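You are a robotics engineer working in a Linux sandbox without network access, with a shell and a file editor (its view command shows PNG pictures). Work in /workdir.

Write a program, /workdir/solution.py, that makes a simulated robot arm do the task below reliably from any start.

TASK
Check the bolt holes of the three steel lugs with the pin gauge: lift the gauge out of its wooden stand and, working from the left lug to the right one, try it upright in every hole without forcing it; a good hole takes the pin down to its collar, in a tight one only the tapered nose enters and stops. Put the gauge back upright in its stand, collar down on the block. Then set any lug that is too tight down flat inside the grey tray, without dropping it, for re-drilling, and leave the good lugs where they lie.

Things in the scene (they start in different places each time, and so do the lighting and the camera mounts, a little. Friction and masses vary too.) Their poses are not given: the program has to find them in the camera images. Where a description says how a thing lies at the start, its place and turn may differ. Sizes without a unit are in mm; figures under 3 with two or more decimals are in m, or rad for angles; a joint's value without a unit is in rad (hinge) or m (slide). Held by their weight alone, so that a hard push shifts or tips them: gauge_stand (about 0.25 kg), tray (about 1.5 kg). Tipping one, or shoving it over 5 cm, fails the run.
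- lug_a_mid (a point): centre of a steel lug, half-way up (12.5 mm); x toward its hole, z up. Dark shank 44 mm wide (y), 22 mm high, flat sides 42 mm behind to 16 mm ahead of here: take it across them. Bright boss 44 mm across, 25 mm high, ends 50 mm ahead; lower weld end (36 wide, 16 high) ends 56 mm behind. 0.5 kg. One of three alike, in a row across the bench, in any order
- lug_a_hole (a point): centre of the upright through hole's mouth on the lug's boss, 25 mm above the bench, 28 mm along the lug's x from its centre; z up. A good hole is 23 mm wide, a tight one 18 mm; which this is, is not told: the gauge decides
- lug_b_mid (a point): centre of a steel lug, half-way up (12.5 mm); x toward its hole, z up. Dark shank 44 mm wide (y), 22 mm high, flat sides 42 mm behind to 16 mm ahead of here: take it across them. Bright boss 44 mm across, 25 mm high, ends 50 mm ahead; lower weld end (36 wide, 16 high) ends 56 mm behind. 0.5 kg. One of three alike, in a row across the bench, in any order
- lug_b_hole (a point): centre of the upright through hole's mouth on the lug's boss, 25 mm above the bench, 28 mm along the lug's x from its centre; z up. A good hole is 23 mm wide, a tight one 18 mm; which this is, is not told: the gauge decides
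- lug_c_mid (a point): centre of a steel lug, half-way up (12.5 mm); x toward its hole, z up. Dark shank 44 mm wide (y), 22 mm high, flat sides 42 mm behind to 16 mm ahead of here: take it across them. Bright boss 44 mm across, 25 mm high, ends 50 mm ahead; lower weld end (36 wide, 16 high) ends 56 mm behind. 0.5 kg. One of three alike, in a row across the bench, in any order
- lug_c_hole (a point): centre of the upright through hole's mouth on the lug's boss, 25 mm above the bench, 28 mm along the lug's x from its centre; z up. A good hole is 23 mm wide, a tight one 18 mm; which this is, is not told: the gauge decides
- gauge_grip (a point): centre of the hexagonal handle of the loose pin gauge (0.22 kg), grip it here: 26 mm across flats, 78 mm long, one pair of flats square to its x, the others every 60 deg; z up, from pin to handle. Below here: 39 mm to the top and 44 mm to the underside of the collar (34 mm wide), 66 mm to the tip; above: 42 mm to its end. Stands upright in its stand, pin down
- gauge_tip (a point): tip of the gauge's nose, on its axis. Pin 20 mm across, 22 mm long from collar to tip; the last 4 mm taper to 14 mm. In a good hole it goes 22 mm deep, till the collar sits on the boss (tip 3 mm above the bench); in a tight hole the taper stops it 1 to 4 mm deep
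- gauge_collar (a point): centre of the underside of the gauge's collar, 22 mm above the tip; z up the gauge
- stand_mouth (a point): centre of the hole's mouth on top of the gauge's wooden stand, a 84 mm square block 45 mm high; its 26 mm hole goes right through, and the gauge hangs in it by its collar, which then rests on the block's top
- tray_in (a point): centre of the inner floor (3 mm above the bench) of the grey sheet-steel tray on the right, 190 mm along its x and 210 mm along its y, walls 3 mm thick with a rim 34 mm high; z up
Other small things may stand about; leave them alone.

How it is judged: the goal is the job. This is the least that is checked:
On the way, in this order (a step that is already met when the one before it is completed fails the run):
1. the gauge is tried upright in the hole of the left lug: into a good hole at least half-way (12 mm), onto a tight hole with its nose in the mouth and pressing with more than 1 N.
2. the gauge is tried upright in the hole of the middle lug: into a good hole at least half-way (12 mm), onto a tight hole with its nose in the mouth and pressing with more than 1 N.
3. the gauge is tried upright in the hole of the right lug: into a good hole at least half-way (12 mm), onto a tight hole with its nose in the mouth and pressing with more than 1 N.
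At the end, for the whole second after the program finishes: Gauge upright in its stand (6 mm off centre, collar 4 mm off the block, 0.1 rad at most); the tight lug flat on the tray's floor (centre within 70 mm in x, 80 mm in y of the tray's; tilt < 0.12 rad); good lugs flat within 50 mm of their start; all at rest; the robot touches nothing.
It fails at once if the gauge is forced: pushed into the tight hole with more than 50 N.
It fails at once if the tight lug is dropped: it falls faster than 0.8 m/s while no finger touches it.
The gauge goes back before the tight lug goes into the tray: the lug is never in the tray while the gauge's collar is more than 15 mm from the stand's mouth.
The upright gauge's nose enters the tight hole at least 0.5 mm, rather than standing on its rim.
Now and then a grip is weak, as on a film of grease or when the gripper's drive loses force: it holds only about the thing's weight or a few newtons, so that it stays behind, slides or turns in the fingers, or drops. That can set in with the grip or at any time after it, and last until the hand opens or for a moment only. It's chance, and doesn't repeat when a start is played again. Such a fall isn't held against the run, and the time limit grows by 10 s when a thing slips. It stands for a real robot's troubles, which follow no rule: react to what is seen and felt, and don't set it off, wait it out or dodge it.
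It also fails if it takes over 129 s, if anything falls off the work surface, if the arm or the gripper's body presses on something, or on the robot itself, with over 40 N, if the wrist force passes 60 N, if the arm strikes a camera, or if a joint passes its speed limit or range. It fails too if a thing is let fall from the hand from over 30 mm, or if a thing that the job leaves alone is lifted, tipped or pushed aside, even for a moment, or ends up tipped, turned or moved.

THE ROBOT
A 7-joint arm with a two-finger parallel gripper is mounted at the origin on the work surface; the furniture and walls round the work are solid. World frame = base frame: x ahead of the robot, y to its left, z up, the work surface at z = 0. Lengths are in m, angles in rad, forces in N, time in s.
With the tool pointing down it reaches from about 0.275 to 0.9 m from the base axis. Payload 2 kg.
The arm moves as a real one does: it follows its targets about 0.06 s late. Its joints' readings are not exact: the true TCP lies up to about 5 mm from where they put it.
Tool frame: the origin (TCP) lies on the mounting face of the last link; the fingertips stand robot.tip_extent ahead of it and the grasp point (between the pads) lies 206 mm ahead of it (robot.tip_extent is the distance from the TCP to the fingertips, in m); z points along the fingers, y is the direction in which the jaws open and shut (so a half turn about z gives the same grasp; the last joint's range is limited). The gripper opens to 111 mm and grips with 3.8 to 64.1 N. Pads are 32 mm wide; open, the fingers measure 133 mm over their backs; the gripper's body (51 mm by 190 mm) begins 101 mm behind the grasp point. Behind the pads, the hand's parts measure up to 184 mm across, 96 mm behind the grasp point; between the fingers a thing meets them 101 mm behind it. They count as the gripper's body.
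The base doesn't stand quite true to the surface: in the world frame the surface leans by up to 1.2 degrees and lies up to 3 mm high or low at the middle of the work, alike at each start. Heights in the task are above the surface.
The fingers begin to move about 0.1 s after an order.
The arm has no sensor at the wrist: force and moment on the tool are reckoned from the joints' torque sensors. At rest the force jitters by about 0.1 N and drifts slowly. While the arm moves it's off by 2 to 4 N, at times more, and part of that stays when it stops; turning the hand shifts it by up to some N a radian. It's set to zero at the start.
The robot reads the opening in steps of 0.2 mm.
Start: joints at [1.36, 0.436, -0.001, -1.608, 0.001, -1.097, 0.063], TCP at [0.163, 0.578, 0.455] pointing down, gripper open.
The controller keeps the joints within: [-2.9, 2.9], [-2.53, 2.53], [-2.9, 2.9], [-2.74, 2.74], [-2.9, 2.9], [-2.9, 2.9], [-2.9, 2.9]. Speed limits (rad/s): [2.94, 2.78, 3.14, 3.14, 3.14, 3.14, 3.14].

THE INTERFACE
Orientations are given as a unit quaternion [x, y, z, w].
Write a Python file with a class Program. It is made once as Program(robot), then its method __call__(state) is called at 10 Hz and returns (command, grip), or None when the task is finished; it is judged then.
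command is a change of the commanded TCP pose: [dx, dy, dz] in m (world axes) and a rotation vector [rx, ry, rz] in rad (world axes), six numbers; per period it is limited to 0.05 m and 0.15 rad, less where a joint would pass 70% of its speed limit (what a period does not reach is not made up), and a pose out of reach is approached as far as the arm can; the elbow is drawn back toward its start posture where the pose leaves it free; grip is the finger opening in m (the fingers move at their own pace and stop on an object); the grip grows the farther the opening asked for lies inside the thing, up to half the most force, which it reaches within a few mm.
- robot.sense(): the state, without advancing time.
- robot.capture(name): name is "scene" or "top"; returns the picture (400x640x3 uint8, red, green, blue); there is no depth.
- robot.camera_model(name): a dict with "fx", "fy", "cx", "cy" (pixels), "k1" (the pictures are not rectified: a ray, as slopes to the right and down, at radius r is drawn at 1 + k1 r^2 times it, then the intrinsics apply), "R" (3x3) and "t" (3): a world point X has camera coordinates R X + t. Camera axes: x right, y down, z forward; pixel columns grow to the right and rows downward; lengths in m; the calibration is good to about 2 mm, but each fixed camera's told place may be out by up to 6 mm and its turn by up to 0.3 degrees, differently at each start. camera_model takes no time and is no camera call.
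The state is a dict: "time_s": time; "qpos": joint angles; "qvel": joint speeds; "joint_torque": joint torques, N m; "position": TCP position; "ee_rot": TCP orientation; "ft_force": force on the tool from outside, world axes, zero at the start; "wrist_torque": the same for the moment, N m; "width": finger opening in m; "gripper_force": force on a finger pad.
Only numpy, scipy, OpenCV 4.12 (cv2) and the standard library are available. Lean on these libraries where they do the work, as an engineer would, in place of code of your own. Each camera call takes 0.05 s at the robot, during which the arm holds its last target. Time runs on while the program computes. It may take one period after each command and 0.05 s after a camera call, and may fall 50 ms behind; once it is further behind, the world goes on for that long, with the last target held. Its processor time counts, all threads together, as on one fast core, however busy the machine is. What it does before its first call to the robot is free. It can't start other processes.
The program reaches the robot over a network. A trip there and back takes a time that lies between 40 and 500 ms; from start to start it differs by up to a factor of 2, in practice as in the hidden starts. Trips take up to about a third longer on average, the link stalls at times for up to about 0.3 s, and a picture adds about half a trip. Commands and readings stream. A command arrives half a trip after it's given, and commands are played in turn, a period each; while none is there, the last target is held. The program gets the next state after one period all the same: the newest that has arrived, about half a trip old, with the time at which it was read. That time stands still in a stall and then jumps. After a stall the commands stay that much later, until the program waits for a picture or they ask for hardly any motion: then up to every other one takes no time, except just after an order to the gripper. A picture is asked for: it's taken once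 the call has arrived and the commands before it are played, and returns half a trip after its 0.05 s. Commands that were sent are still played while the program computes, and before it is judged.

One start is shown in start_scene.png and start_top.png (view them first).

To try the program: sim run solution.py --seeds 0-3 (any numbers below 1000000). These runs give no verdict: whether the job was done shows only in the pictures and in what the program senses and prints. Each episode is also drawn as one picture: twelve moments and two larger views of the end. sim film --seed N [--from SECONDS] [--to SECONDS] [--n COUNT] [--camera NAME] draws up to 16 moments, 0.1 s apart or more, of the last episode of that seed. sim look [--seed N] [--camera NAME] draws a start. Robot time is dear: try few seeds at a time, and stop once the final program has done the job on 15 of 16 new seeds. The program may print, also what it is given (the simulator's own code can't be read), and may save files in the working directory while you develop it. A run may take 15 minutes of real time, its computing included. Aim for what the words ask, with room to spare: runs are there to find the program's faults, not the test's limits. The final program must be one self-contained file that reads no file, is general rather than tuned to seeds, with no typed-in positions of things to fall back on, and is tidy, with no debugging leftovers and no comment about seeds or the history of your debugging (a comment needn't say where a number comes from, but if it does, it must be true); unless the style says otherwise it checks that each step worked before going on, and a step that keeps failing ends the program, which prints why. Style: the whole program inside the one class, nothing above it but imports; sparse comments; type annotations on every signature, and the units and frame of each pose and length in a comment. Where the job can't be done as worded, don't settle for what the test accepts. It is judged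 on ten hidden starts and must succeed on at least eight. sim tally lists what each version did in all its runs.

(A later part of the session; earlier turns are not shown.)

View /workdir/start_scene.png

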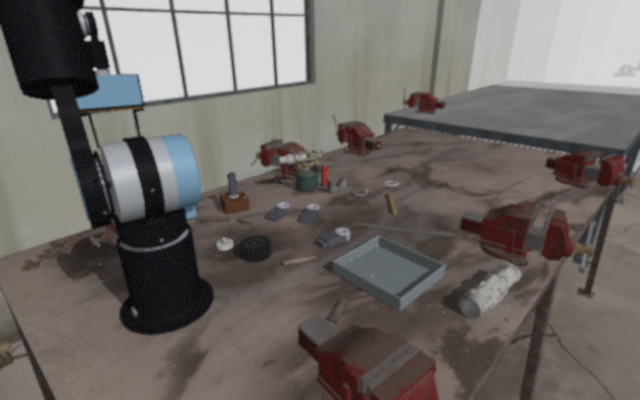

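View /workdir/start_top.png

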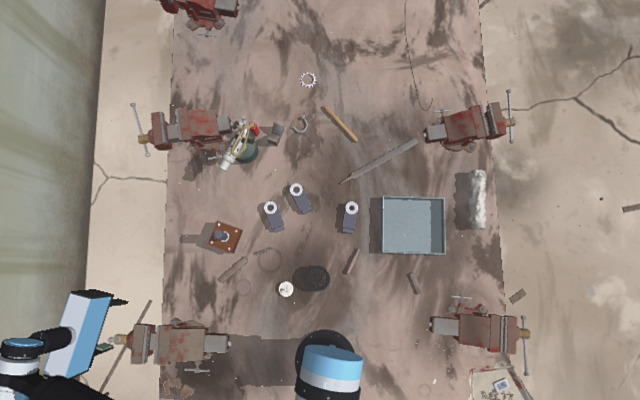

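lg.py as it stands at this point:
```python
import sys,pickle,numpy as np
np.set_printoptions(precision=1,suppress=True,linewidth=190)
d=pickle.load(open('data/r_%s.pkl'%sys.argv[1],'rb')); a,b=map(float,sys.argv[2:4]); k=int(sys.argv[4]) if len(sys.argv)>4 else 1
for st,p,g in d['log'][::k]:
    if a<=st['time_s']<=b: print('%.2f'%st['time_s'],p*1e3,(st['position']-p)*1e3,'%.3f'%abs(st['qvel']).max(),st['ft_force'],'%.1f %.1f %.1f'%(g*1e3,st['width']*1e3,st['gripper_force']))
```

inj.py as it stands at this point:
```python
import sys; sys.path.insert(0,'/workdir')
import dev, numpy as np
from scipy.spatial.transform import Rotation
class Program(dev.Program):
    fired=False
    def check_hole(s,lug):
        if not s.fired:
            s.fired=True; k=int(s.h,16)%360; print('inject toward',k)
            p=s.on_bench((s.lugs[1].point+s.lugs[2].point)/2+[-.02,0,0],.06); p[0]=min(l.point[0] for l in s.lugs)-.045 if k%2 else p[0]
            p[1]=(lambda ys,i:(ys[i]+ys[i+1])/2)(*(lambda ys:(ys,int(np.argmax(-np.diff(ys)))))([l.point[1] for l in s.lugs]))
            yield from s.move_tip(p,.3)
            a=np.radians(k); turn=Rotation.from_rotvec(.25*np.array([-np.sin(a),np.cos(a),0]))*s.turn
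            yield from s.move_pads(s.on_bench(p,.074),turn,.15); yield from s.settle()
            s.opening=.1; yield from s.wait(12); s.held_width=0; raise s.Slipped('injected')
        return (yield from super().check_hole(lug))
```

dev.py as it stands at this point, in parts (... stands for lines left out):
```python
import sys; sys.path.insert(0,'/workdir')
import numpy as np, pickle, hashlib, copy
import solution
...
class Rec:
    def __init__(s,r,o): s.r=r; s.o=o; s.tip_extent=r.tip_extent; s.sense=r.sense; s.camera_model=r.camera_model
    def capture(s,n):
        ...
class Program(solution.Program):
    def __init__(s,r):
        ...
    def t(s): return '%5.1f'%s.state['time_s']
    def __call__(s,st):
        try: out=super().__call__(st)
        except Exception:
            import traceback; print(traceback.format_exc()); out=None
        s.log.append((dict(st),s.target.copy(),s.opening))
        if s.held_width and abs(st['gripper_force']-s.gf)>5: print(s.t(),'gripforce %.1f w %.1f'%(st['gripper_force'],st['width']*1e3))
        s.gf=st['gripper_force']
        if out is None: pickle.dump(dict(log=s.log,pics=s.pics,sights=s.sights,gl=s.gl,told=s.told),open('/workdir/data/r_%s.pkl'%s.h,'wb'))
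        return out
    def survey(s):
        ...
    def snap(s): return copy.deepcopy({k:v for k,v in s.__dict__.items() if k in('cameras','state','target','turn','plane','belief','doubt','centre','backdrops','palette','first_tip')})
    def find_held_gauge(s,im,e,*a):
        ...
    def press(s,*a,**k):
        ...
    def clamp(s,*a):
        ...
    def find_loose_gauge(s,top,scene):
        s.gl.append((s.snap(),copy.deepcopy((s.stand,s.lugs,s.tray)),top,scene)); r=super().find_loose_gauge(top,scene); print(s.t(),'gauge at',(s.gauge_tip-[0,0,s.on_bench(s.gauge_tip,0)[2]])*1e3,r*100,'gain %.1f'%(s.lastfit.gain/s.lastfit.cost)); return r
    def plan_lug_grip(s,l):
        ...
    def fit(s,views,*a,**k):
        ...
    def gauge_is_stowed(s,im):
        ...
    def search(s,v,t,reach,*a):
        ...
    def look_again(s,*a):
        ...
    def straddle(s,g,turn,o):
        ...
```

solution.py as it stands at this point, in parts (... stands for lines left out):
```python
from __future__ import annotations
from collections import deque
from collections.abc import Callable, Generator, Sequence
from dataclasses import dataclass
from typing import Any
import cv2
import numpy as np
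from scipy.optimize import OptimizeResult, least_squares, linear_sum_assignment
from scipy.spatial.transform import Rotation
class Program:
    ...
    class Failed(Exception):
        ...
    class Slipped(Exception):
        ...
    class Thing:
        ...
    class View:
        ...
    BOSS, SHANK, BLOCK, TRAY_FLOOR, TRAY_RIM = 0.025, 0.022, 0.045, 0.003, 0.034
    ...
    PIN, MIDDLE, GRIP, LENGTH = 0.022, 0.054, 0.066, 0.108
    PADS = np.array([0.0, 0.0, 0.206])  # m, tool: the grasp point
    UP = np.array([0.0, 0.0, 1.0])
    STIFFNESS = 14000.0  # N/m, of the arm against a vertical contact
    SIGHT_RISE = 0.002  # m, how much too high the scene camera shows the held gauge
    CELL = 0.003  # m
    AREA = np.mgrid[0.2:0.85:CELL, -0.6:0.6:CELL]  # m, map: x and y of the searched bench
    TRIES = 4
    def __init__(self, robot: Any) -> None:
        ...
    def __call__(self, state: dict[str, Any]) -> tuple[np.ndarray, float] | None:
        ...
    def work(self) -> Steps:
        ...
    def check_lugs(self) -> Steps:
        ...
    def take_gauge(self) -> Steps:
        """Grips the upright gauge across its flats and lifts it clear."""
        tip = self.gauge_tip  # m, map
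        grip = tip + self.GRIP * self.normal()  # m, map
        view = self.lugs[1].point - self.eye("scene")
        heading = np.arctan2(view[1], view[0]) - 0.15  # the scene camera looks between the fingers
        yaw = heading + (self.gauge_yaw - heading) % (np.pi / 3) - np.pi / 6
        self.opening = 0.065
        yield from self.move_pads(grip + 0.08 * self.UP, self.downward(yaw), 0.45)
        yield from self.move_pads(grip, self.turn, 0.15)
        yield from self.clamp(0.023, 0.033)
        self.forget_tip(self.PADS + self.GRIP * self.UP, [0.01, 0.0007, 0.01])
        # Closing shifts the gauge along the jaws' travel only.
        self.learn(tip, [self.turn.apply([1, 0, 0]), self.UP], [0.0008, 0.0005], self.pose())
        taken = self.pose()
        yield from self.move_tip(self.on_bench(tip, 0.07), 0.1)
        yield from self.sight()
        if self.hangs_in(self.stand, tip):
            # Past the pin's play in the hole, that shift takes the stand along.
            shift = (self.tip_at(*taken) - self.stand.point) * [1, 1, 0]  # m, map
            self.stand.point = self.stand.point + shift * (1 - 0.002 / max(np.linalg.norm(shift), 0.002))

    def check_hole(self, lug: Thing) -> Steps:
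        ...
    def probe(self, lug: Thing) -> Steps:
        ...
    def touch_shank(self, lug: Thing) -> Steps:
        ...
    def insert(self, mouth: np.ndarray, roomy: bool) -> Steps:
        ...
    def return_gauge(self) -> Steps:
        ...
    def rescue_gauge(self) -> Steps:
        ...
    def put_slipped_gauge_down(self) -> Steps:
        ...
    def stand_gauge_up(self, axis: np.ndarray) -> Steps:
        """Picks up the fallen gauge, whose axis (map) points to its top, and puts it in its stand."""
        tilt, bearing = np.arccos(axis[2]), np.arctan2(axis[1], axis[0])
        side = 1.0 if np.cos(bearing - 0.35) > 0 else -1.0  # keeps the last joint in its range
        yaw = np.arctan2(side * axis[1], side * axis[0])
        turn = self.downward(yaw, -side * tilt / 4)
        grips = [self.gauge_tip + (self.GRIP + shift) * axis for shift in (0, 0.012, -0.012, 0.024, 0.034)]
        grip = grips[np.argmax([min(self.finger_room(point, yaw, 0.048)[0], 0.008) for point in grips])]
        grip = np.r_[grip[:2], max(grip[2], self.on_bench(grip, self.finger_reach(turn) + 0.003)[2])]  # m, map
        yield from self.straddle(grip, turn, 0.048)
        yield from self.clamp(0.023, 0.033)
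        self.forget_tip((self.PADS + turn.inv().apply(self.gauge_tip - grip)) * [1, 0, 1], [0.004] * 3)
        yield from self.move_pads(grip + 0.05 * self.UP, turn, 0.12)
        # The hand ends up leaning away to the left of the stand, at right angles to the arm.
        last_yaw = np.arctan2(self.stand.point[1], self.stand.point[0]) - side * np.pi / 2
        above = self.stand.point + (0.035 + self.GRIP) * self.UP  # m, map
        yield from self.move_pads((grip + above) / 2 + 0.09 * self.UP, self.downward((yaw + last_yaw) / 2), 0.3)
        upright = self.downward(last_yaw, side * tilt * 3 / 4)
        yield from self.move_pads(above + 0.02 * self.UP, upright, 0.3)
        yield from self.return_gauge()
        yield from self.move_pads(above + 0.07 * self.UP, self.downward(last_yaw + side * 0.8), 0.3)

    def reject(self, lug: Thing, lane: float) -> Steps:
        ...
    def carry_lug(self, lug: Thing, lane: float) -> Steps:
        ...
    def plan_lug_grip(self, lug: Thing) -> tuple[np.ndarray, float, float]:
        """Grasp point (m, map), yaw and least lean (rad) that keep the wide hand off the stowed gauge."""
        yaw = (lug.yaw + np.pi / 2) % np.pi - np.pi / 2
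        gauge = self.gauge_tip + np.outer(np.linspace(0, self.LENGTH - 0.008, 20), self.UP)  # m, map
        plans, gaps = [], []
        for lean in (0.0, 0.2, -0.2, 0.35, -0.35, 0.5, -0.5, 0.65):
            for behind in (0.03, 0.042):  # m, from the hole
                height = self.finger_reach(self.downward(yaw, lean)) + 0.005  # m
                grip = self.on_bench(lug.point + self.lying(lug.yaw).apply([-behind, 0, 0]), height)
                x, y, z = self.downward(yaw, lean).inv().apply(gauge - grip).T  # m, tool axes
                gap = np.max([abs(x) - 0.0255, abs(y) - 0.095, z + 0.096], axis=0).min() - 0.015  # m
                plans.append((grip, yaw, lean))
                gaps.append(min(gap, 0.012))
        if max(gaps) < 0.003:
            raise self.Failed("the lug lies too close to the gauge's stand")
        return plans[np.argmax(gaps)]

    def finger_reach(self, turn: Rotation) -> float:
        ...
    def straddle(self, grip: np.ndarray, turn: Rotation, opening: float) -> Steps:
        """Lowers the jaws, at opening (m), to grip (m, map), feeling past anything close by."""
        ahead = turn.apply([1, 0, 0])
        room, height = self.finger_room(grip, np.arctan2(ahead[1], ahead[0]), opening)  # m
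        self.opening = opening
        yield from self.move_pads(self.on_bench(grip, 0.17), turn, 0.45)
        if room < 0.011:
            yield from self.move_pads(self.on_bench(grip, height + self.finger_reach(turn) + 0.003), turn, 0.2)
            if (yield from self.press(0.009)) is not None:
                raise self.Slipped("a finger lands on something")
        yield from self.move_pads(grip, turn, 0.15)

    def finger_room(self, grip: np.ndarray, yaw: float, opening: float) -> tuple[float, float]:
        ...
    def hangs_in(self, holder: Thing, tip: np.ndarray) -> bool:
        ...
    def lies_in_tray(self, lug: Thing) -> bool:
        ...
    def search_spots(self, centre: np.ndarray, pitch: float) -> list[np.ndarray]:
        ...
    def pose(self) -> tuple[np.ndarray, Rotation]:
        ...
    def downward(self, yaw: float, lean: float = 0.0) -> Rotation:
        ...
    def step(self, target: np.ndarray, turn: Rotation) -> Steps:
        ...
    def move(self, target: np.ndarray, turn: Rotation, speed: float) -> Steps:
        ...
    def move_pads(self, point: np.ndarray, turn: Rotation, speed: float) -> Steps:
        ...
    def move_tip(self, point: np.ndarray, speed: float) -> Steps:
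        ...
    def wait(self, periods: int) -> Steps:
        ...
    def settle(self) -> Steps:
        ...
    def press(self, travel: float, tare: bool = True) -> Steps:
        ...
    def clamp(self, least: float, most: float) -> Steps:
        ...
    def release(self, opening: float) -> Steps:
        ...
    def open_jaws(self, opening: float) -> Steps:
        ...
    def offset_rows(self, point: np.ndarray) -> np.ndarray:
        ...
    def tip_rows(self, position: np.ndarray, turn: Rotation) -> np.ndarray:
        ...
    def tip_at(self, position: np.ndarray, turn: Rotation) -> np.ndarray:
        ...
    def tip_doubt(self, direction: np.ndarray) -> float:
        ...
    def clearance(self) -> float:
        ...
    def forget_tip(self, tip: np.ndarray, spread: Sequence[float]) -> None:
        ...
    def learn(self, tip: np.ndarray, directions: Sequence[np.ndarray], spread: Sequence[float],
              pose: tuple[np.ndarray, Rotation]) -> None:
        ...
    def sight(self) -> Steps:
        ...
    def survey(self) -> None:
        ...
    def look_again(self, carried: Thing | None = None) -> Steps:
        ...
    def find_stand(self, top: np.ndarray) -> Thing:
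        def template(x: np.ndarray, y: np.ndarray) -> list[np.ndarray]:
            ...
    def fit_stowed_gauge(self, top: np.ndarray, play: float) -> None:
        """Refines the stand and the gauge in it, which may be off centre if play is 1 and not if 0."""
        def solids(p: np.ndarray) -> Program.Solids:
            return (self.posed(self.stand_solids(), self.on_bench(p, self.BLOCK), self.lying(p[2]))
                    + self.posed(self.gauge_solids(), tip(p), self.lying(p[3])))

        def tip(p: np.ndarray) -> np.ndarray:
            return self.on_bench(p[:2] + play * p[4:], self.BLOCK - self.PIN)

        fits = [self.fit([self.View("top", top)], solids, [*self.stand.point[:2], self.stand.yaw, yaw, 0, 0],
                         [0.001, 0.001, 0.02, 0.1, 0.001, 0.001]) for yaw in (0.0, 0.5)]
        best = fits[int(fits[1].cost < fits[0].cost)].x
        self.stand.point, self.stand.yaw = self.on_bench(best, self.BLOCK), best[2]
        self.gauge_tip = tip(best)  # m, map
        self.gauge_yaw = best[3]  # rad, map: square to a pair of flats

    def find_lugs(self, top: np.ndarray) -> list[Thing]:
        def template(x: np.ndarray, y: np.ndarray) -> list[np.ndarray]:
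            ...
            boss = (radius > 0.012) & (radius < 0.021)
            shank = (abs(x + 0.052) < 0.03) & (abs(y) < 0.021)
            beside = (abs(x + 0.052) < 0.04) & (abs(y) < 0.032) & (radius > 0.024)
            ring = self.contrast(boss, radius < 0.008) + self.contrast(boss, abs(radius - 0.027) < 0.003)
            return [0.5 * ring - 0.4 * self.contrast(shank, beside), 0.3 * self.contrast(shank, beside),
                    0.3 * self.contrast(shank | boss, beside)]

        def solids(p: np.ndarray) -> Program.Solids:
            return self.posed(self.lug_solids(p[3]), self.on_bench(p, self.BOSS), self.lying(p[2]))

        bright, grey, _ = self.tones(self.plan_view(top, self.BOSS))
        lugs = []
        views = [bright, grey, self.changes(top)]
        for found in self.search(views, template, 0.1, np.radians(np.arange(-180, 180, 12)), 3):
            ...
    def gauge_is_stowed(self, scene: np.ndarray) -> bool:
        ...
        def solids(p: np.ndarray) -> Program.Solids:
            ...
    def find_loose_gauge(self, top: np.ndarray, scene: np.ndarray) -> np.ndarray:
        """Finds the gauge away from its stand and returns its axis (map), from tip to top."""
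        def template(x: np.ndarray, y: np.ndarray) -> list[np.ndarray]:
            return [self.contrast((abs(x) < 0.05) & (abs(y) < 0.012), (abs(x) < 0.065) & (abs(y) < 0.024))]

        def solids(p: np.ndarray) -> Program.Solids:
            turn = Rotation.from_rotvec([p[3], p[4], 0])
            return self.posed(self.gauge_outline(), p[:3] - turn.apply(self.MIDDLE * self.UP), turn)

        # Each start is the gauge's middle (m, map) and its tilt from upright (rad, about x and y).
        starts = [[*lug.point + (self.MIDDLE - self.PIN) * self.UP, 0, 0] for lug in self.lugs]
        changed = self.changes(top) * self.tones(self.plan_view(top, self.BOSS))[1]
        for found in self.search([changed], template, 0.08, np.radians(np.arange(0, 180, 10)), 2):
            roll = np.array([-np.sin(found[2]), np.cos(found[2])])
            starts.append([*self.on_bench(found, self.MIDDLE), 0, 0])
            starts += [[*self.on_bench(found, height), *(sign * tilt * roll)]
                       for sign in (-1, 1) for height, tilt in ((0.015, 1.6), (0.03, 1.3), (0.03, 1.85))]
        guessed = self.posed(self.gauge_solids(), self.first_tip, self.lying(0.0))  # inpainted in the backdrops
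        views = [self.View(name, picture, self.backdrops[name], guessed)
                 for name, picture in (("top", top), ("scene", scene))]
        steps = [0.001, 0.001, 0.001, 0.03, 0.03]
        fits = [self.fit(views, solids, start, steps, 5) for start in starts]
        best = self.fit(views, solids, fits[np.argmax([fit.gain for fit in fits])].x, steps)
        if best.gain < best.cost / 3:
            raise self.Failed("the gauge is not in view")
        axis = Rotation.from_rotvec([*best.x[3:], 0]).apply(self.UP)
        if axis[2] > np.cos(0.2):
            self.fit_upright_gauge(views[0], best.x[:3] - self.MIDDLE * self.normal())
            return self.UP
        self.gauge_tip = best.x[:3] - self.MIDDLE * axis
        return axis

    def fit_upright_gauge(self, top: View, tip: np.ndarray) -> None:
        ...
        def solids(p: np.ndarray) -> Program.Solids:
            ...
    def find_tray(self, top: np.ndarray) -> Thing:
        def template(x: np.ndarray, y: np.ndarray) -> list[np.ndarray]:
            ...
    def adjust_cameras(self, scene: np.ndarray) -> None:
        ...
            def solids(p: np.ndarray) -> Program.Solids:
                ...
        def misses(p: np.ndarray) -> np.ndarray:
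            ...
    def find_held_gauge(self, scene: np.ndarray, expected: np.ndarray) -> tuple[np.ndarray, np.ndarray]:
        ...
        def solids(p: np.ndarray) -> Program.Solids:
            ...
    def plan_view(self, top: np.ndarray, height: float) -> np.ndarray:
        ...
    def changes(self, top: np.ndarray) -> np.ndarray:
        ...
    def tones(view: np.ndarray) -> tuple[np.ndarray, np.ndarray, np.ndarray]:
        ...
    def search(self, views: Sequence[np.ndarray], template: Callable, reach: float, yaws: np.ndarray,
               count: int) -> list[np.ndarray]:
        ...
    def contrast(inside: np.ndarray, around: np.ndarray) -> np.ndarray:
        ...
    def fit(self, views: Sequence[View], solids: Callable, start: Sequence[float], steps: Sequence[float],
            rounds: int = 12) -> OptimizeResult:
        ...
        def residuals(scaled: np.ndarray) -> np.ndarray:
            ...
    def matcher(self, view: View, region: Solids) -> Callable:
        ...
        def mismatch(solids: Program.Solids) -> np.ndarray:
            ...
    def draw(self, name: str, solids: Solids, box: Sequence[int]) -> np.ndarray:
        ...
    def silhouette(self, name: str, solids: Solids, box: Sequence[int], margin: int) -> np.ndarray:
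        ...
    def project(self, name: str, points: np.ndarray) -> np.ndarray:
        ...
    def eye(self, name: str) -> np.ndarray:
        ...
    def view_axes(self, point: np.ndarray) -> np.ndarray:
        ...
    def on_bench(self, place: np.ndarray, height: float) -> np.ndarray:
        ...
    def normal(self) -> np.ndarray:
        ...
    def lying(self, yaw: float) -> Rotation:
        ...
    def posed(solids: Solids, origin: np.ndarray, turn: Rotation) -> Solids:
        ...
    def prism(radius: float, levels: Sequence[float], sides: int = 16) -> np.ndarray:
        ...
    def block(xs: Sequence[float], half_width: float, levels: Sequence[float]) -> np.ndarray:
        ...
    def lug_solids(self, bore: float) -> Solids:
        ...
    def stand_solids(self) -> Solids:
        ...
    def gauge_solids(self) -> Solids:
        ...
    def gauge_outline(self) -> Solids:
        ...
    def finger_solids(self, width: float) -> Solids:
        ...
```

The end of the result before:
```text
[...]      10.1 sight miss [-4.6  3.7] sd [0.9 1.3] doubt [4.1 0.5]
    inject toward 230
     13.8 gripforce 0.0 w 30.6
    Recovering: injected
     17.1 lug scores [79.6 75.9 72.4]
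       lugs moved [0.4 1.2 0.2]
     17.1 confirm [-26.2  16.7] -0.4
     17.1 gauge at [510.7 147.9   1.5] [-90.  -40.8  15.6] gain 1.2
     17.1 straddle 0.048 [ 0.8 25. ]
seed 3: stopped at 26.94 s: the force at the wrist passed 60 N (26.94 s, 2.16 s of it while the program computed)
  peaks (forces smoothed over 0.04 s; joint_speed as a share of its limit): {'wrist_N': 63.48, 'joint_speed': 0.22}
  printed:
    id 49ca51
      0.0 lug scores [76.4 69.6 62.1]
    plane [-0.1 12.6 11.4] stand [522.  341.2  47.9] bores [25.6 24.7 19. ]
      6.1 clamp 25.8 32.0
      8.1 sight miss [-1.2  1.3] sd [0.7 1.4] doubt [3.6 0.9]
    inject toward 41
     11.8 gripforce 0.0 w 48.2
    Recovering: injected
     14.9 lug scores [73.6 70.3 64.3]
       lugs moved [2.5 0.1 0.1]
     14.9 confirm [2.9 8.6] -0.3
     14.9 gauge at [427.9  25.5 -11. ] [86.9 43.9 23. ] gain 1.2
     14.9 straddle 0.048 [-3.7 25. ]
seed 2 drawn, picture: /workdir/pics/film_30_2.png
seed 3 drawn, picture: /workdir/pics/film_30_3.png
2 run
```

```bash
cd /workdir; sim film --seed 2 --from 13 --to 29 --n 8 --camera scene; sim film --seed 2 --from 17 --to 17.2 --n 1 --camera top;  sim film --seed 3 --from 15 --to 15.2 --n 1 --camera top; python3 lg.py d21804 55 64 3
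```

View /workdir/pics/film_30_2.png

View /workdir/pics/film_30_3.png

View /workdir/pics/film_28_6.png

```text
picture: /workdir/pics/part_1_2.png
picture: /workdir/pics/part_2_2.png
picture: /workdir/pics/part_3_3.png
55.04 [ 374.5 -304.7  243.1] [ 0.6 52.7  1.2] 0.698 [ 1.6 -5.7 -1.6] 30.0 44.0 31.9
55.33 [ 374.5 -305.8  238.6] [-1.4 19.   5.2] 0.500 [ 2.5 -4.9 -1.4] 30.0 44.0 31.9
55.65 [ 374.5 -305.8  219.6] [-2.5 -0.  23.9] 0.275 [ 2.5 -5.4 -1.2] 30.0 44.0 31.9
55.95 [ 374.5 -305.8  200.6] [ 0.2 -0.2 39.8] 0.308 [ 1.6 -4.1  0.3] 30.0 44.0 31.9
56.23 [ 374.5 -305.8  196.1] [ 0.1  0.2 26. ] 0.383 [ 2.9 -5.5 -0.5] 30.0 44.0 31.9
56.55 [ 374.5 -305.8  196.1] [-0.2  1.   4.4] 0.269 [ 1.9 -5.4 -0.9] 30.0 44.0 31.9
56.83 [ 374.5 -305.8  195.3] [ 0.4 -0.1  0.9] 0.185 [ 2.  -5.4 -1.7] 30.0 44.0 31.9
57.15 [ 374.5 -305.8  194.4] [-0.1 -0.3  2.2] 0.156 [ 2.7 -5.  -1.8] 30.0 44.0 31.9
57.42 [ 374.5 -305.8  194.2] [ 0.  -0.2  2.1] 0.161 [ 3.2 -4.8 -3. ] 30.0 44.0 31.9
57.75 [ 374.5 -305.8  193. ] [ 0.1 -0.1  2. ] 0.134 [ 2.8 -4.7 -1.1] 30.0 44.0 31.9
58.05 [ 374.5 -305.8  192.7] [-0.  -0.2  2. ] 0.128 [ 2.6 -5.  -1.3] 30.0 44.0 31.9
58.33 [ 374.5 -305.8  191.3] [-0.  -0.1  2.1] 0.121 [ 2.3 -3.6 -2. ] 30.0 44.0 31.9
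58.63 [ 374.5 -305.8  191.1] [ 0.  -0.1  2.1] 0.110 [ 2.  -3.6 -1.6] 30.0 44.0 31.9
58.92 [ 374.5 -305.8  189.7] [-0.1 -0.   2. ] 0.109 [ 1.9 -4.7 -2.3] 30.0 44.0 31.9
59.22 [ 374.5 -305.8  189.2] [ 0.1 -0.1  2.3] 0.095 [ 2.9 -4.7 -2.3] 30.0 44.0 31.9
59.52 [ 374.5 -305.8  188.4] [-0.1 -0.1  2.1] 0.097 [ 2.8 -5.  -2. ] 30.0 44.0 31.9
59.84 [ 374.5 -305.8  187.3] [-0.2  0.2  2.1] 0.080 [ 3.  -5.  -1.5] 30.0 44.0 31.9
60.15 [ 374.5 -305.8  187.1] [-0.2 -0.1  2. ] 0.084 [ 4.  -4.7 -0.6] 30.0 44.0 31.9
60.44 [ 374.5 -305.8  185.4] [-0.   0.1  2.1] 0.066 [ 2.7 -4.6 -2.1] 30.0 44.0 31.9
60.73 [ 374.5 -305.8  185.4] [-0.  -0.2  2.3] 0.066 [ 2.  -3.8 -1.9] 30.0 44.0 31.9
61.04 [ 374.5 -305.8  183.5] [-0.  -0.   2.1] 0.056 [ 3.2 -4.5 -2.5] 30.0 44.0 31.9
61.35 [ 374.5 -305.8  183.5] [-0.  -0.1  2.3] 0.053 [ 2.5 -4.7 -2. ] 30.0 44.0 31.9
61.58 [ 374.5 -305.8  182.5] [-0.1 -0.2  2. ] 0.058 [ 2.4 -4.6 -1.5] 30.0 44.0 31.9
61.95 [ 374.5 -305.8  181.7] [ 0.  -0.1  2.2] 0.042 [ 1.3 -4.6 -1.4] 30.0 44.0 31.9
62.24 [ 374.5 -305.8  181.1] [-0.  -0.2  2.1] 0.048 [ 3.3 -4.7 -2.8] 30.0 44.0 31.9
62.54 [ 374.5 -305.8  181.9] [ 0.5 -0.3  0.5] 0.035 [ 2.3 -4.3  2.2] 30.0 44.0 31.9
62.85 [ 374.5 -305.8  182.1] [ 0.5 -0.3  0.1] 0.031 [-2.2 -3.  18.8] 62.0 43.8 31.8
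63.15 [ 374.5 -305.8  182.1] [ 0.6 -0.5  0.3] 0.029 [ 3.9 -5.9  5.3] 62.0 44.0 31.9
63.45 [ 374.5 -305.8  182.1] [-0.  -0.2  0.1] 0.025 [ 2.2 -5.4  3.5] 62.0 60.8 0.0
63.72 [ 374.5 -305.8  209. ] [  0.   -0.1 -26.7] 0.023 [ 2.3 -5.9  3.5] 62.0 62.0 0.0
```

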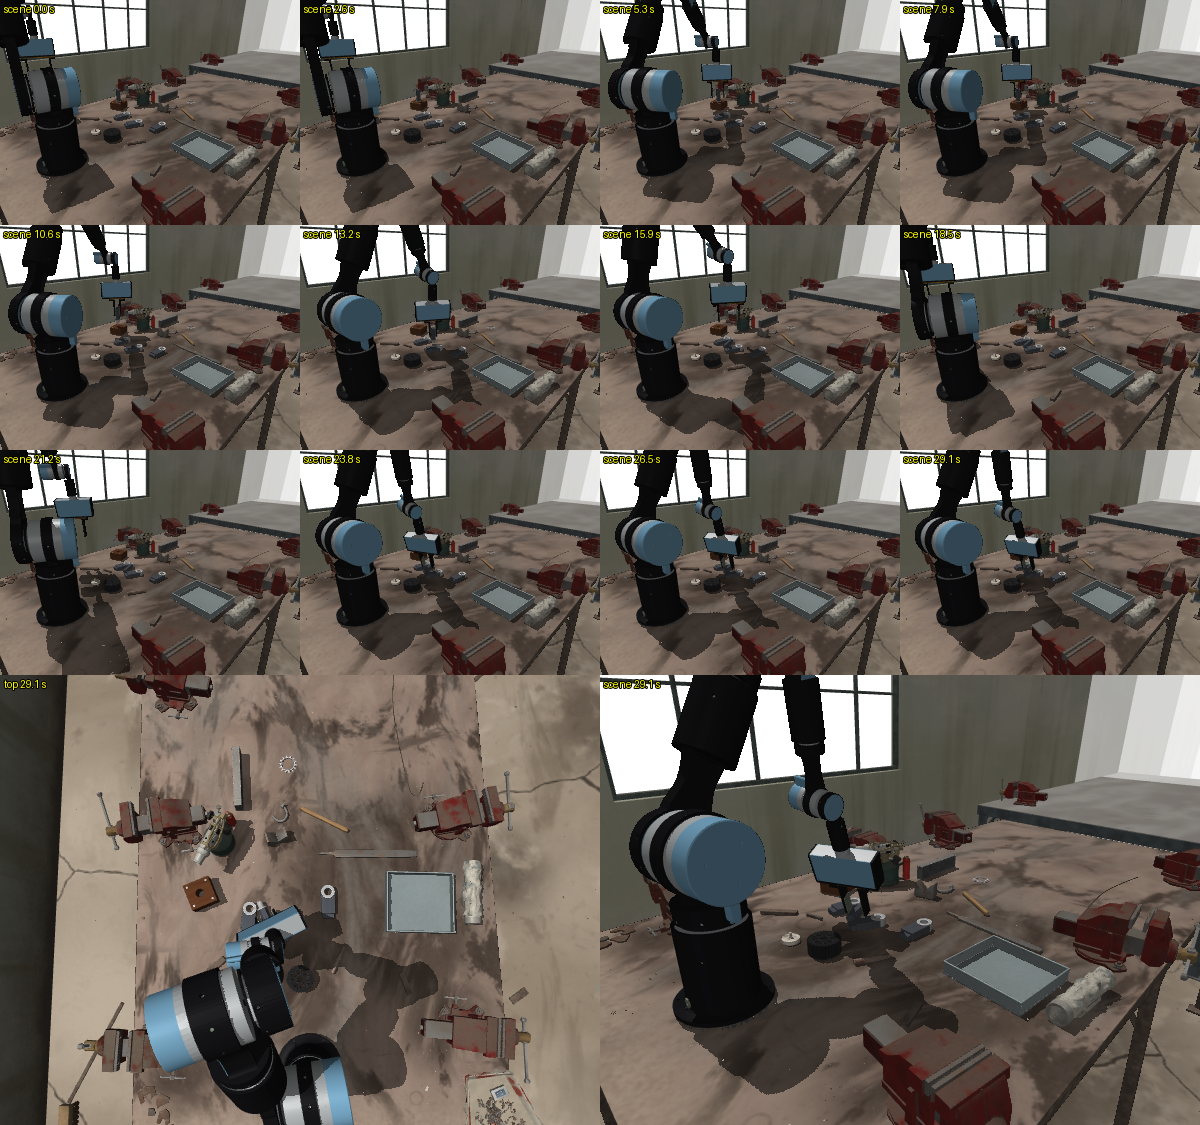

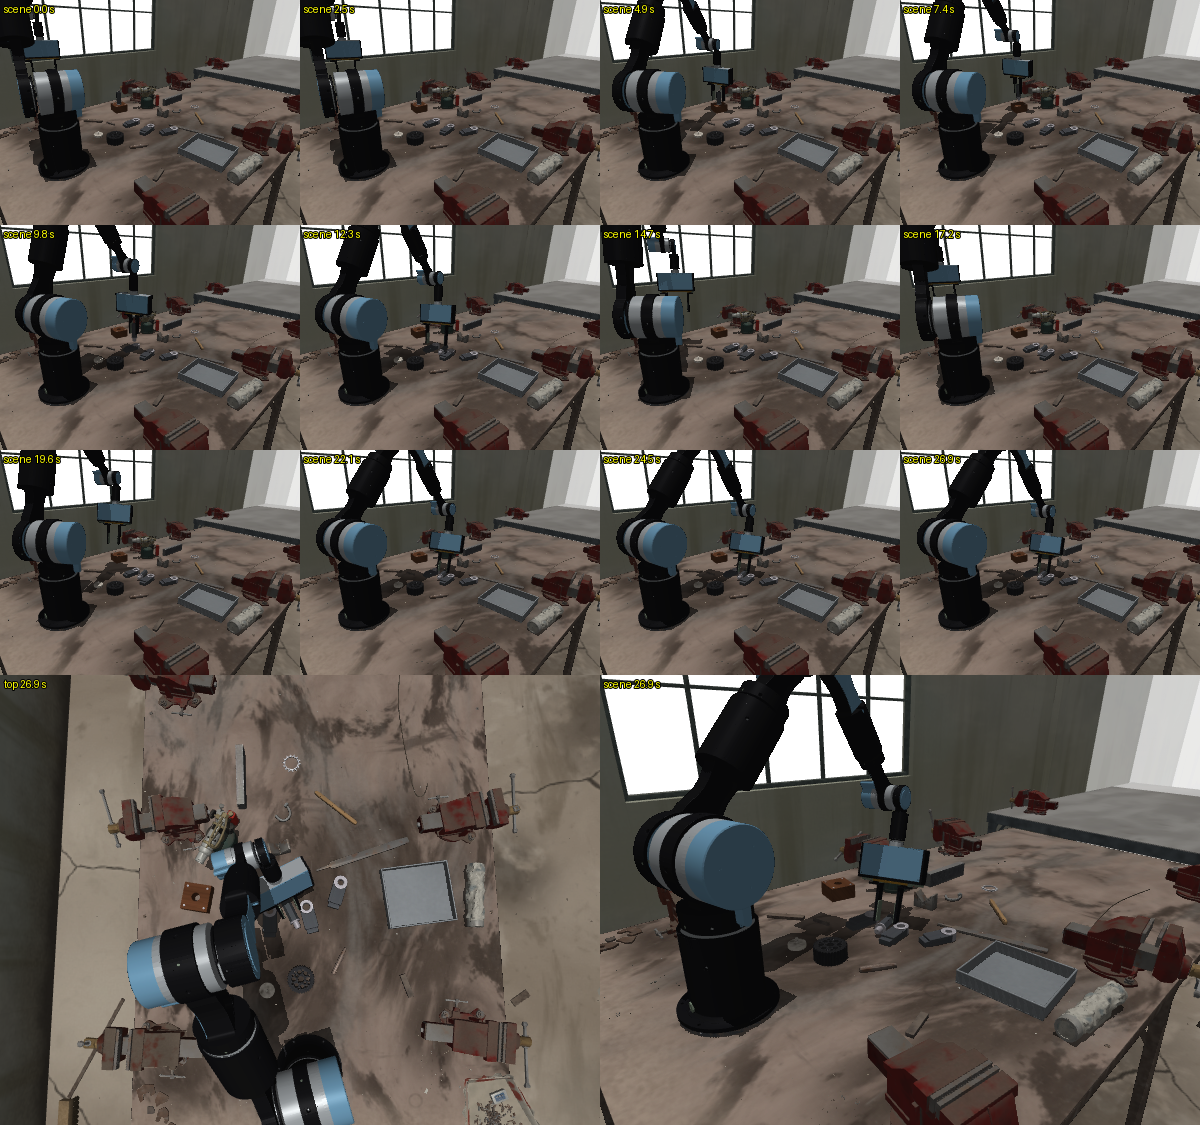

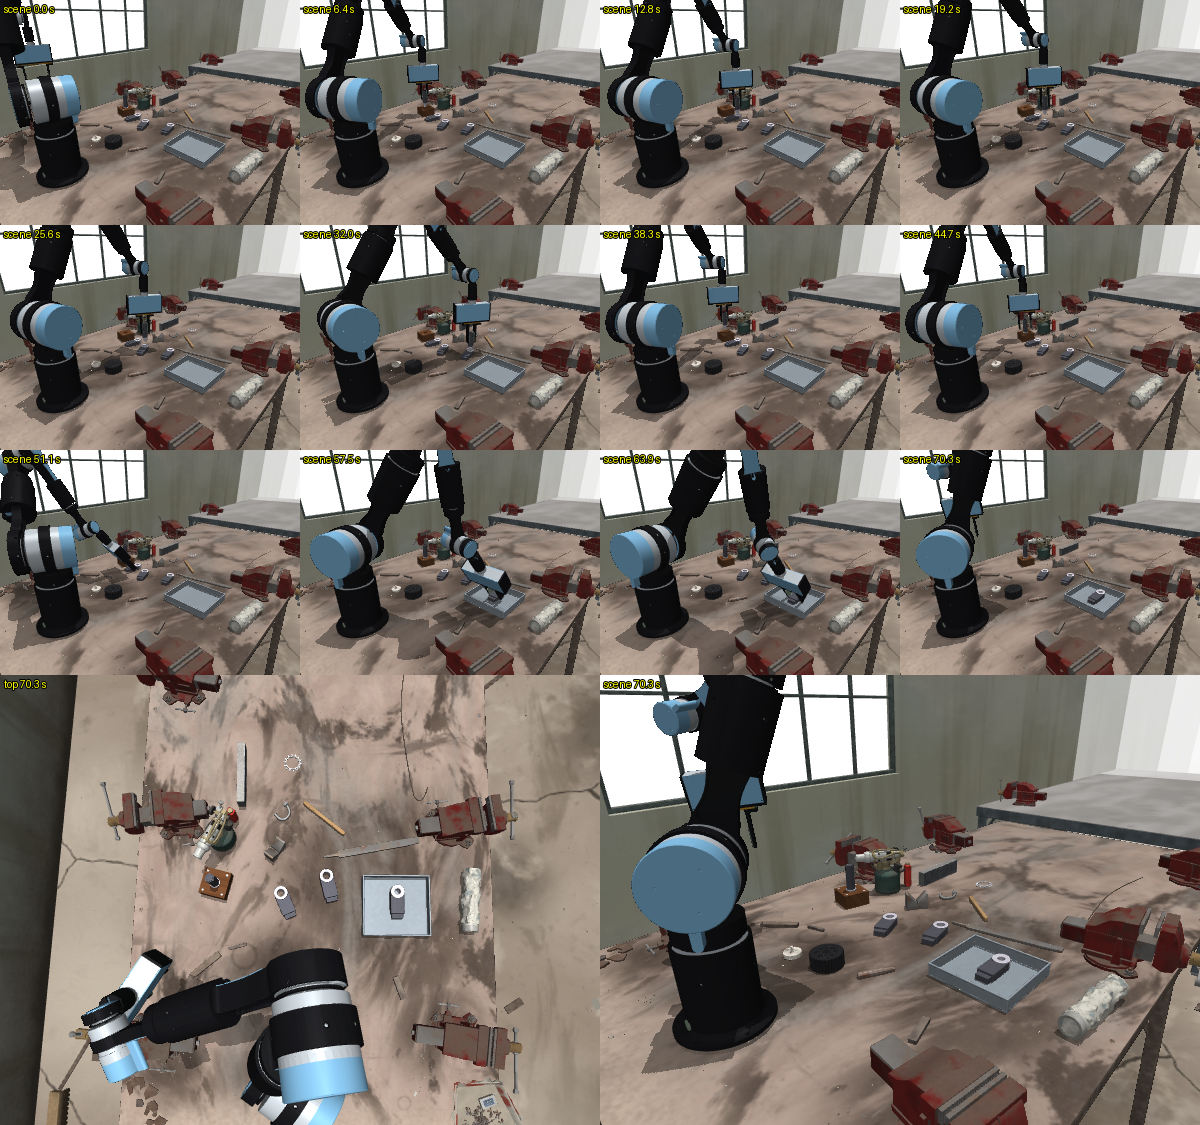

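```bash
cd /workdir; python3 - <<'E'
import pickle,numpy as np,cv2
np.set_printoptions(precision=2,suppress=True,linewidth=190)
for h,a,b in (('d21804',45,70),('84f267',5,65)):
  d=pickle.load(open('data/r_%s.pkl'%h,'rb'))
  for st,p,g in d['log'][::12 if h[0]=='d' else 40]:
    if a<st['time_s']<b: print('%.1f'%st['time_s'],'r %.2f'%np.hypot(*p[:2]),st['qpos'])
ims=[cv2.imread('pics/part_%s.png'%n) for n in('2_2','3_3')]; print(ims[0].shape)
h,w=ims[0].shape[:2]
cv2.imwrite('a.png',np.hstack([cv2.resize(i[int(h*.35):int(h*.7),int(w*.3):int(w*.6)],(800,700),interpolation=cv2.INTER_CUBIC) for i in ims]))
E
```

View /workdir/pics/part_2_2.png

View /workdir/pics/part_3_3.png

```text
46.6 r 0.53 [ 0.6   0.49 -0.1  -1.77  0.03 -0.74 -0.28]
47.9 r 0.45 [ 1.32  0.7  -0.85 -2.13  0.17 -0.09  0.74]
49.0 r 0.45 [ 1.25  0.82 -0.75 -2.19  0.22  0.09  0.81]
50.2 r 0.45 [ 1.16  0.95 -0.61 -2.2   0.32  0.27  0.78]
51.5 r 0.45 [ 1.15  0.95 -0.6  -2.2   0.35  0.26  0.75]
52.6 r 0.42 [ 1.21  0.84 -0.7  -2.19  0.32  0.14  0.71]
53.9 r 0.41 [ 0.53  0.64 -0.44 -2.45 -0.04  0.52  0.45]
55.0 r 0.48 [-0.59  0.55 -0.08 -2.41 -0.87  0.55  0.29]
56.2 r 0.48 [-0.94  0.58  0.22 -2.38 -0.87  0.43  0.13]
57.4 r 0.48 [-1.05  0.63  0.39 -2.39 -0.63  0.39 -0.13]
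58.6 r 0.48 [-1.14  0.64  0.52 -2.39 -0.47  0.34 -0.29]
59.8 r 0.48 [-1.18  0.65  0.59 -2.39 -0.35  0.32 -0.41]
61.0 r 0.48 [-1.21  0.66  0.63 -2.39 -0.27  0.3  -0.5 ]
62.2 r 0.48 [-1.23  0.67  0.66 -2.39 -0.22  0.3  -0.56]
63.5 r 0.48 [-1.24  0.67  0.68 -2.39 -0.18  0.29 -0.6 ]
64.6 r 0.48 [-1.42  0.48  0.92 -2.41 -0.17  0.11 -0.49]
65.8 r 0.30 [-2.2   0.13  2.06 -2.5   0.27 -0.12 -0.56]
67.0 r 0.53 [-1.41  0.83  2.9  -2.7  -0.59 -1.18  1.19]
5.6 r 0.63 [ 0.68  0.66 -0.03 -1.66  0.03 -0.81 -0.45]
10.7 r 0.63 [ 0.31  0.65 -0.   -1.67  0.02 -0.81 -0.79]
14.7 r 0.63 [ 0.3   0.68  0.01 -1.69  0.01 -0.77 -0.79]
19.7 r 0.51 [ 0.15  0.44 -0.05 -1.96  0.05 -0.74 -1.02]
23.6 r 0.51 [ 0.16  0.51 -0.06 -1.99  0.07 -0.63 -1.04]
27.7 r 0.47 [ 0.22  0.48 -0.08 -2.07  0.09 -0.59 -1.01]
32.7 r 0.52 [-0.    0.53 -0.06 -1.95  0.07 -0.66 -1.2 ]
36.7 r 0.52 [-0.01  0.56 -0.05 -1.96  0.07 -0.61 -1.2 ]
41.3 r 0.64 [ 0.63  0.58  0.01 -1.66  0.01 -0.88 -0.46]
45.8 r 0.64 [ 0.65  0.64  0.01 -1.65  0.   -0.84 -0.43]
50.3 r 0.62 [ 0.65  0.56  0.01 -1.6   0.   -0.97 -0.43]
54.3 r 0.48 [ 0.27  0.64 -0.16 -2.05  0.24 -0.46  0.45]
58.4 r 0.60 [-0.27  0.57 -0.02 -1.92  0.04 -0.65 -0.07]
62.4 r 0.65 [-0.57  0.77  0.04 -1.67 -0.02 -0.71 -0.53]
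(450, 1200, 3)
```

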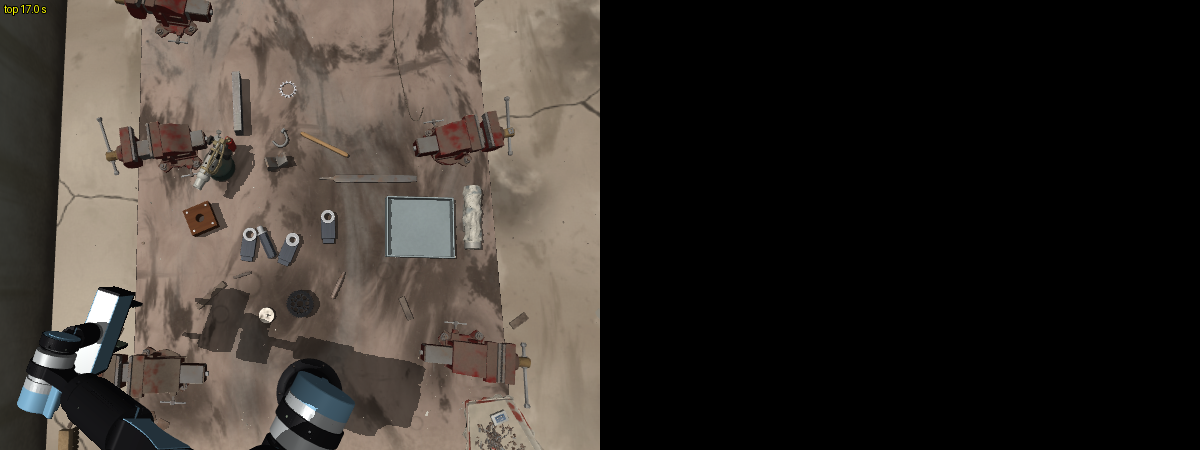

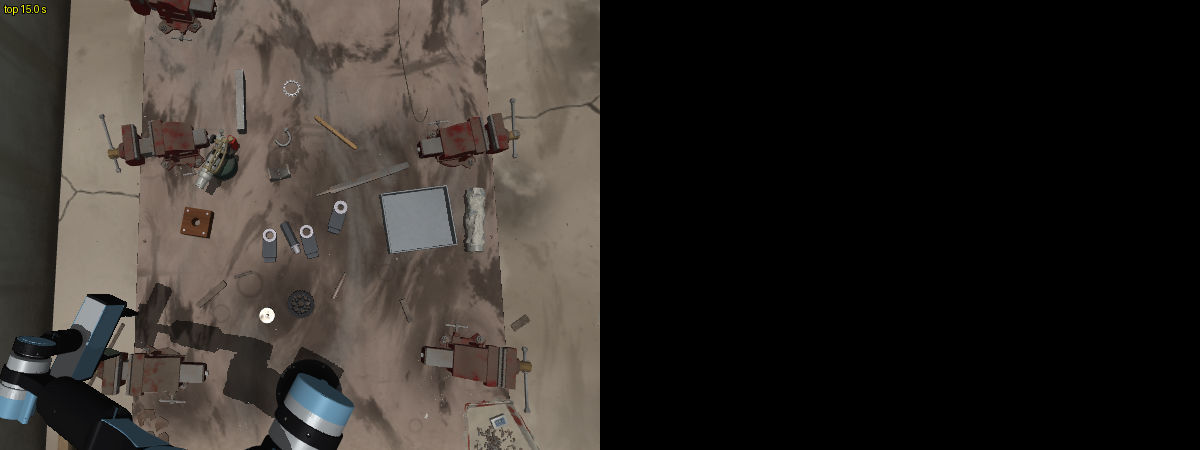

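```bash
cd /workdir; python3 - <<'E'
exec(open('ed.py').read())
between("        plans, gaps = [], []","        if max(gaps) < 0.003",'''        plans, gaps = [], []
        # A larger lean toward the base would stretch the wrist into its singularity.
        for lean in (0.0, 0.15, -0.15, 0.3, -0.3, -0.45):
            turn = self.downward(yaw, lean)
            for behind in (0.03, 0.024, 0.04, 0.05):  # m, from the hole
                grip = lug.point + self.lying(lug.yaw).apply([-behind, 0, 0])
                grip = self.on_bench(grip, self.finger_reach(turn) + 0.005)  # m, map
                x, y, z = turn.inv().apply(gauge - grip).T  # m, tool axes
                outside = np.maximum([abs(x) - 0.0255, abs(y) - 0.095, z + 0.096], 0)  # m, of the hand's body
                plans.append((grip, yaw, lean))
                gaps.append(min(np.linalg.norm(outside, axis=0).min() - 0.015, 0.012))
''')
between("        turn = self.downward(yaw, -side * tilt / 4)","        yield from self.clamp(0.023, 0.033)\n        self.forget_tip((",'''        lean = max(tilt - 1.4, 0.0)  # keeps the wrist off the bench once the gauge is upright
        turn = self.downward(yaw, -side * lean)
        plans = [(self.gauge_tip + (self.GRIP + shift) * axis, yaw, opening)
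                 for opening in (0.048, 0.042) for shift in (0, 0.012, -0.012, 0.024, 0.036)]  # m, map
        grip, _, opening = plans[np.argmax([min(self.finger_room(*plan)[0], plan[2] / 2 - 0.013) for plan in plans])]
        grip = np.r_[grip[:2], max(grip[2], self.on_bench(grip, self.finger_reach(turn) + 0.003)[2])]  # m, map
        yield from self.straddle(grip, turn, opening)
''')
rep("side * tilt * 3 / 4","side * (tilt - lean)")
rep("if (yield from self.press(0.009)) is not None:","if (yield from self.press(0.009 + 0.032 * abs(ahead[2]))) is not None:")
rep("height + self.finger_reach(turn) + 0.003","height + self.finger_reach(turn) + 0.004")
rep("self.press(0.009 + 0.032","self.press(0.01 + 0.032")
between("        def solids(p: np.ndarray) -> Program.Solids:\n            turn = Rotation.from_rotvec([p[3], p[4], 0])","        if axis[2] > np.cos(0.2)",'''        def flat(p: np.ndarray) -> np.ndarray:
            return np.r_[self.on_bench(p, 0.0157), 1.61 * np.array([-np.sin(p[2]), np.cos(p[2])])]

        def free_solids(p: np.ndarray) -> Program.Solids:
            turn = Rotation.from_rotvec([p[3], p[4], 0])
            return self.posed(self.gauge_outline(), p[:3] - turn.apply(self.MIDDLE * self.UP), turn)

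        def flat_solids(p: np.ndarray) -> Program.Solids:
            return free_solids(flat(p))

        # A free pose is the gauge's middle (m, map) and its tilt from upright (rad, about x and y).
        free_starts = [[*lug.point + (self.MIDDLE - self.PIN) * self.UP, 0, 0] for lug in self.lugs]
        changed = self.changes(top) * self.tones(self.plan_view(top, self.BOSS))[1]
        found, = self.search([changed], template, 0.08, np.radians(np.arange(0, 180, 10)), 1)
        flat_starts = [found[:3], found[:3] + [0, 0, np.pi]]
        free_starts.append([*self.on_bench(found, self.MIDDLE), 0, 0])
        free_starts += [flat(p) * [1, 1, 1, share, share] + [0, 0, 0.015, 0, 0]
                        for p in flat_starts for share in (0.82, 1.0, 1.15)]
        guessed = self.posed(self.gauge_solids(), self.first_tip, self.lying(0.0))  # inpainted in the backdrops
        lugs = [solid for lug in self.lugs
                for solid in self.posed(self.lug_solids(lug.bore), lug.point, self.lying(lug.yaw))]
        views = [self.View("top", top, self.backdrops["top"], guessed),
                 self.View("scene", scene, self.backdrops["scene"], guessed + lugs)]
        steps = [0.001, 0.001, 0.001, 0.03, 0.03]
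        fits = [self.fit(views, flat_solids, start, steps[1:4]) for start in flat_starts]
        for fit in fits:
            fit.x, fit.gain = flat(fit.x), 1.15 * fit.gain  # lying on the bench is the likeliest
        fits += [self.fit(views, free_solids, start, steps, 8) for start in free_starts]
        best = fits[np.argmax([fit.gain for fit in fits])]
        if best.gain < best.cost / 3:
            raise self.Failed("the gauge is not in view")
        axis = Rotation.from_rotvec([*best.x[3:], 0]).apply(self.UP)
''')
done()
d=open('dev.py').read()
d=d.replace("top,scene)); r=super().find_loose","top,scene)); pickle.dump(s.gl,open('/workdir/data/g_%s.pkl'%s.h,'wb')); r=super().find_loose")
d=d.replace("        if out is None: pickle","        if out is None: Q=np.array([l[0]['qpos'] for l in s.log]); print('q range',Q.min(0),Q.max(0))\n        if out is None or len(s.log)%50==0: pickle")
open('dev.py','w').write(d)
E
sim run dev.py --seeds 6 | grep -v sight; sim run inj.py --seeds 2-3
```

```text
seed 6: ran (67.69 s, 1.43 s of it while the program computed)
  peaks (forces smoothed over 0.04 s; joint_speed as a share of its limit): {'wrist_N': 20.45, 'joint_speed': 0.27}
  printed:
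    id d21804
      0.0 lug scores [73.9 69.8 68.2]
    plane [0.7 5.1 9.8] stand [556.9 275.9  47.3] bores [20.5 24.8 24. ]
      5.6 clamp 25.8 32.0
     12.0 contact tip z 23.3 b [ 0.9 -0.7 -0. ] h [  0.1  -0.  271.9] lat [3.1 5.1]
     15.4 contact tip z 22.4 b [ 0.9 -0.7 -0. ] h [  0.1  -0.  271.9] lat [2.6 2.6]
    The gauge stops 2.0 mm deep
    Lug 1 from the left is tight
     24.4 contact tip z 3.1 b [ 1.3 -1.   0. ] h [  0.9  -0.  272. ] lat [1.3 2.9]
    Lug 2 from the left is good
     33.9 contact tip z 3.8 b [ 1.5 -1.3  0. ] h [  1.6  -0.1 271.9] lat [2.7 2.8]
    Lug 3 from the left is good
     43.6 contact tip z 24.2 b [ 1.5 -1.4  0. ] h [  2.1  -0.1 272.1] lat [2.3 1.4]
     45.2 confirm [-1.9  3.3] 3.5
    lean -0.45
     45.2 straddle 0.07399999999999998 [14.9 25. ]
     50.7 clamp 43.8 32.0
     59.8 contact tip z -36.4 b [ 1.5 -1.4  0. ] h [  2.1  -0.1 272.1] lat [2.8 2.5]
     65.3 lug scores [76.4 71.7 57.3]
       lugs moved [468.8   2.3   1.7]
    Done: 1 of 3 lugs set aside
    q range [-0.4  0.1 -0.1 -2.1 -0.2 -1.4 -1.1] [ 1.4  0.9  0.4 -1.4  0.3 -0.6  0.4]
seed 6 drawn, picture: /workdir/pics/film_31_6.png
1 run
seed 2: ran (103.57 s, 2.83 s of it while the program computed)
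  peaks (forces smoothed over 0.04 s; joint_speed as a share of its limit): {'wrist_N': 6.34, 'joint_speed': 0.38}
  printed:
    id fd4846
      0.0 lug scores [79.7 78.  77.6]
    plane [-0.2 10.4 14.4] stand [542.1 329.2  48.1] bores [22.9 18.2 22.2]
      6.3 clamp 25.8 32.0
      8.2 sight miss [-4.7  3.7] sd [0.9 1.3] doubt [4.1 0.5]
    inject toward 230
     11.9 gripforce 0.0 w 28.0
    Recovering: injected
     15.2 lug scores [79.2 75.9 73.2]
       lugs moved [0.4 1.3 0.2]
     15.2 confirm [-27.9  15.7] -0.4
     15.2 gauge at [508.3 146.2  17. ] [-89.2 -45.   -3.9] gain 1.3
     15.2 straddle 0.042 [ 5.7 25. ]
    The grip is weak: gripping again
     33.1 clamp 29.0 32.0
     39.0 sight miss [-1.7 -4.7] sd [0.9 1.6] doubt [4.1 5.5]
     72.1 contact tip z 27.3 b [ 3.8 -1.9  1.9] h [ 66.8  -1.3 219.2] lat [2.8 2.8]
     78.2 lug scores [79.7 78.2 77.1]
       lugs moved [0.7 0.  0. ]
     78.2 confirm [-0.9  1.6] 5.4
    The grip is weak: gripping again
     86.5 clamp 25.8 32.0
     88.4 sight miss [-1.2  3.1] sd [0.8 1.4] doubt [1.6 0.6]
     90.5 sight miss [-1.3  0.6] sd [0.7 1.4] doubt [1.  0.9]
    Recovering: the gauge meets no resistance
    101.7 sight miss [  0.8 -48.6] sd [1.2 6.6] doubt [ 2.3 27.5]
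    Stopped: the arm does not follow its target
    q range [ 0.1  0.2 -0.4 -2.3 -0.9 -1.5 -1.2] [ 1.4  1.3  0.2 -1.4  0.4 -0.1  0.1]
seed 3: stopped at 139.01 s: out of time (139.01 s, 5.19 s of it while the program computed)
  peaks (forces smoothed over 0.04 s; joint_speed as a share of its limit): {'wrist_N': 18.15, 'joint_speed': 0.43}
  printed:
    id 49ca51
      0.0 lug scores [76.4 69.6 62.1]
    plane [-0.1 12.6 11.4] stand [522.  341.2  47.9] bores [25.6 24.7 19. ]
      6.1 clamp 25.8 32.0
      8.1 sight miss [-1.2  1.3] sd [0.7 1.4] doubt [3.6 0.9]
    inject toward 41
     11.8 gripforce 0.0 w 48.2
    Recovering: injected
     14.9 lug scores [73.6 70.3 64.3]
       lugs moved [2.5 0.1 0.1]
     14.9 confirm [3.3 8.8] -0.4
     14.9 gauge at [425.7  23.6  18.7] [88.7 45.9 -3.9] gain 0.7
     14.9 straddle 0.042 [-1.2 25. ]
     26.9 contact tip z -32.3 b [ 0.6 -1.2  0. ] h [ -0.1  -0.  272.3] lat [2.6 3.5]
    Recovering: a finger lands on something
     30.6 lug scores [77.3 70.1 64.2]
       lugs moved [0.  3.5 0. ]
     30.6 confirm [3.1 8.7] -0.3
     30.6 gauge at [425.8  23.5  18.7] [88.8 45.9 -3.9] gain 0.7
     30.6 straddle 0.042 [ 1.9 25. ]
     46.2 clamp 29.0 31.7
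     51.9 sight miss [-0.4 -6.9] sd [0.9 2. ] doubt [4.6 5.5]
     72.5 contact tip z 20.9 b [ 1.3 -0.9  2.7] h [-67.8   1.  219.1] lat [3.8 2.8]
     79.2 lug scores [77.5 70.3 64.2]
       lugs moved [0. 0. 0.]
     79.2 confirm [ 0.9 -4.2] 4.8
     85.2 clamp 25.8 32.0
     87.1 sight miss [0.4 0.7] sd [1.2 1.9] doubt [1.2 0.6]
     89.4 sight miss [0.8 1.7] sd [0.5 1.2] doubt [1.2 1.1]
    Recovering: the gauge meets no resistance
    102.8 sight miss [-0.8  3.4] sd [1.5 2.9] doubt [ 2.6 27.2]
    107.3 lug scores [78.  70.7 53.7]
       lugs moved [0.9 0.  0. ]
    107.3 confirm [1.5 9.5] -0.4
    107.3 gauge at [481.2 113.3   3. ] [  0.   0. 100.] gain 1.7
    114.4 clamp 25.8 32.0
    116.7 sight miss [-0.7 -0.3] sd [0.5 1.2] doubt [1.  0.6]
    118.1 sight miss [ 0.2 -0.1] sd [0.5 1.1] doubt [0.5 0.5]
    124.4 contact tip z 4.0 b [ 1.1 -0.7  2.4] h [ -0.6  -0.2 272.5] lat [1.7 2.6]
    126.4 sight miss [0.1 1. ] sd [0.5 1.1] doubt [0.4 0.3]
    Lug 1 from the left is good
    128.2 sight miss [-0.   0.1] sd [0.5 1.2] doubt [0.5 0.5]
    135.3 contact tip z 3.1 b [ 1.  -0.8  2.4] h [ -0.4  -0.2 273.1] lat [1.4 2.9]
    137.3 sight miss [-0.7  0.8] sd [0.5 1.1] doubt [0.4 0.4]
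    Lug 2 from the left is good
seed 2 drawn, picture: /workdir/pics/film_33_2.png
seed 3 drawn, picture: /workdir/pics/film_33_3.png
2 run
```

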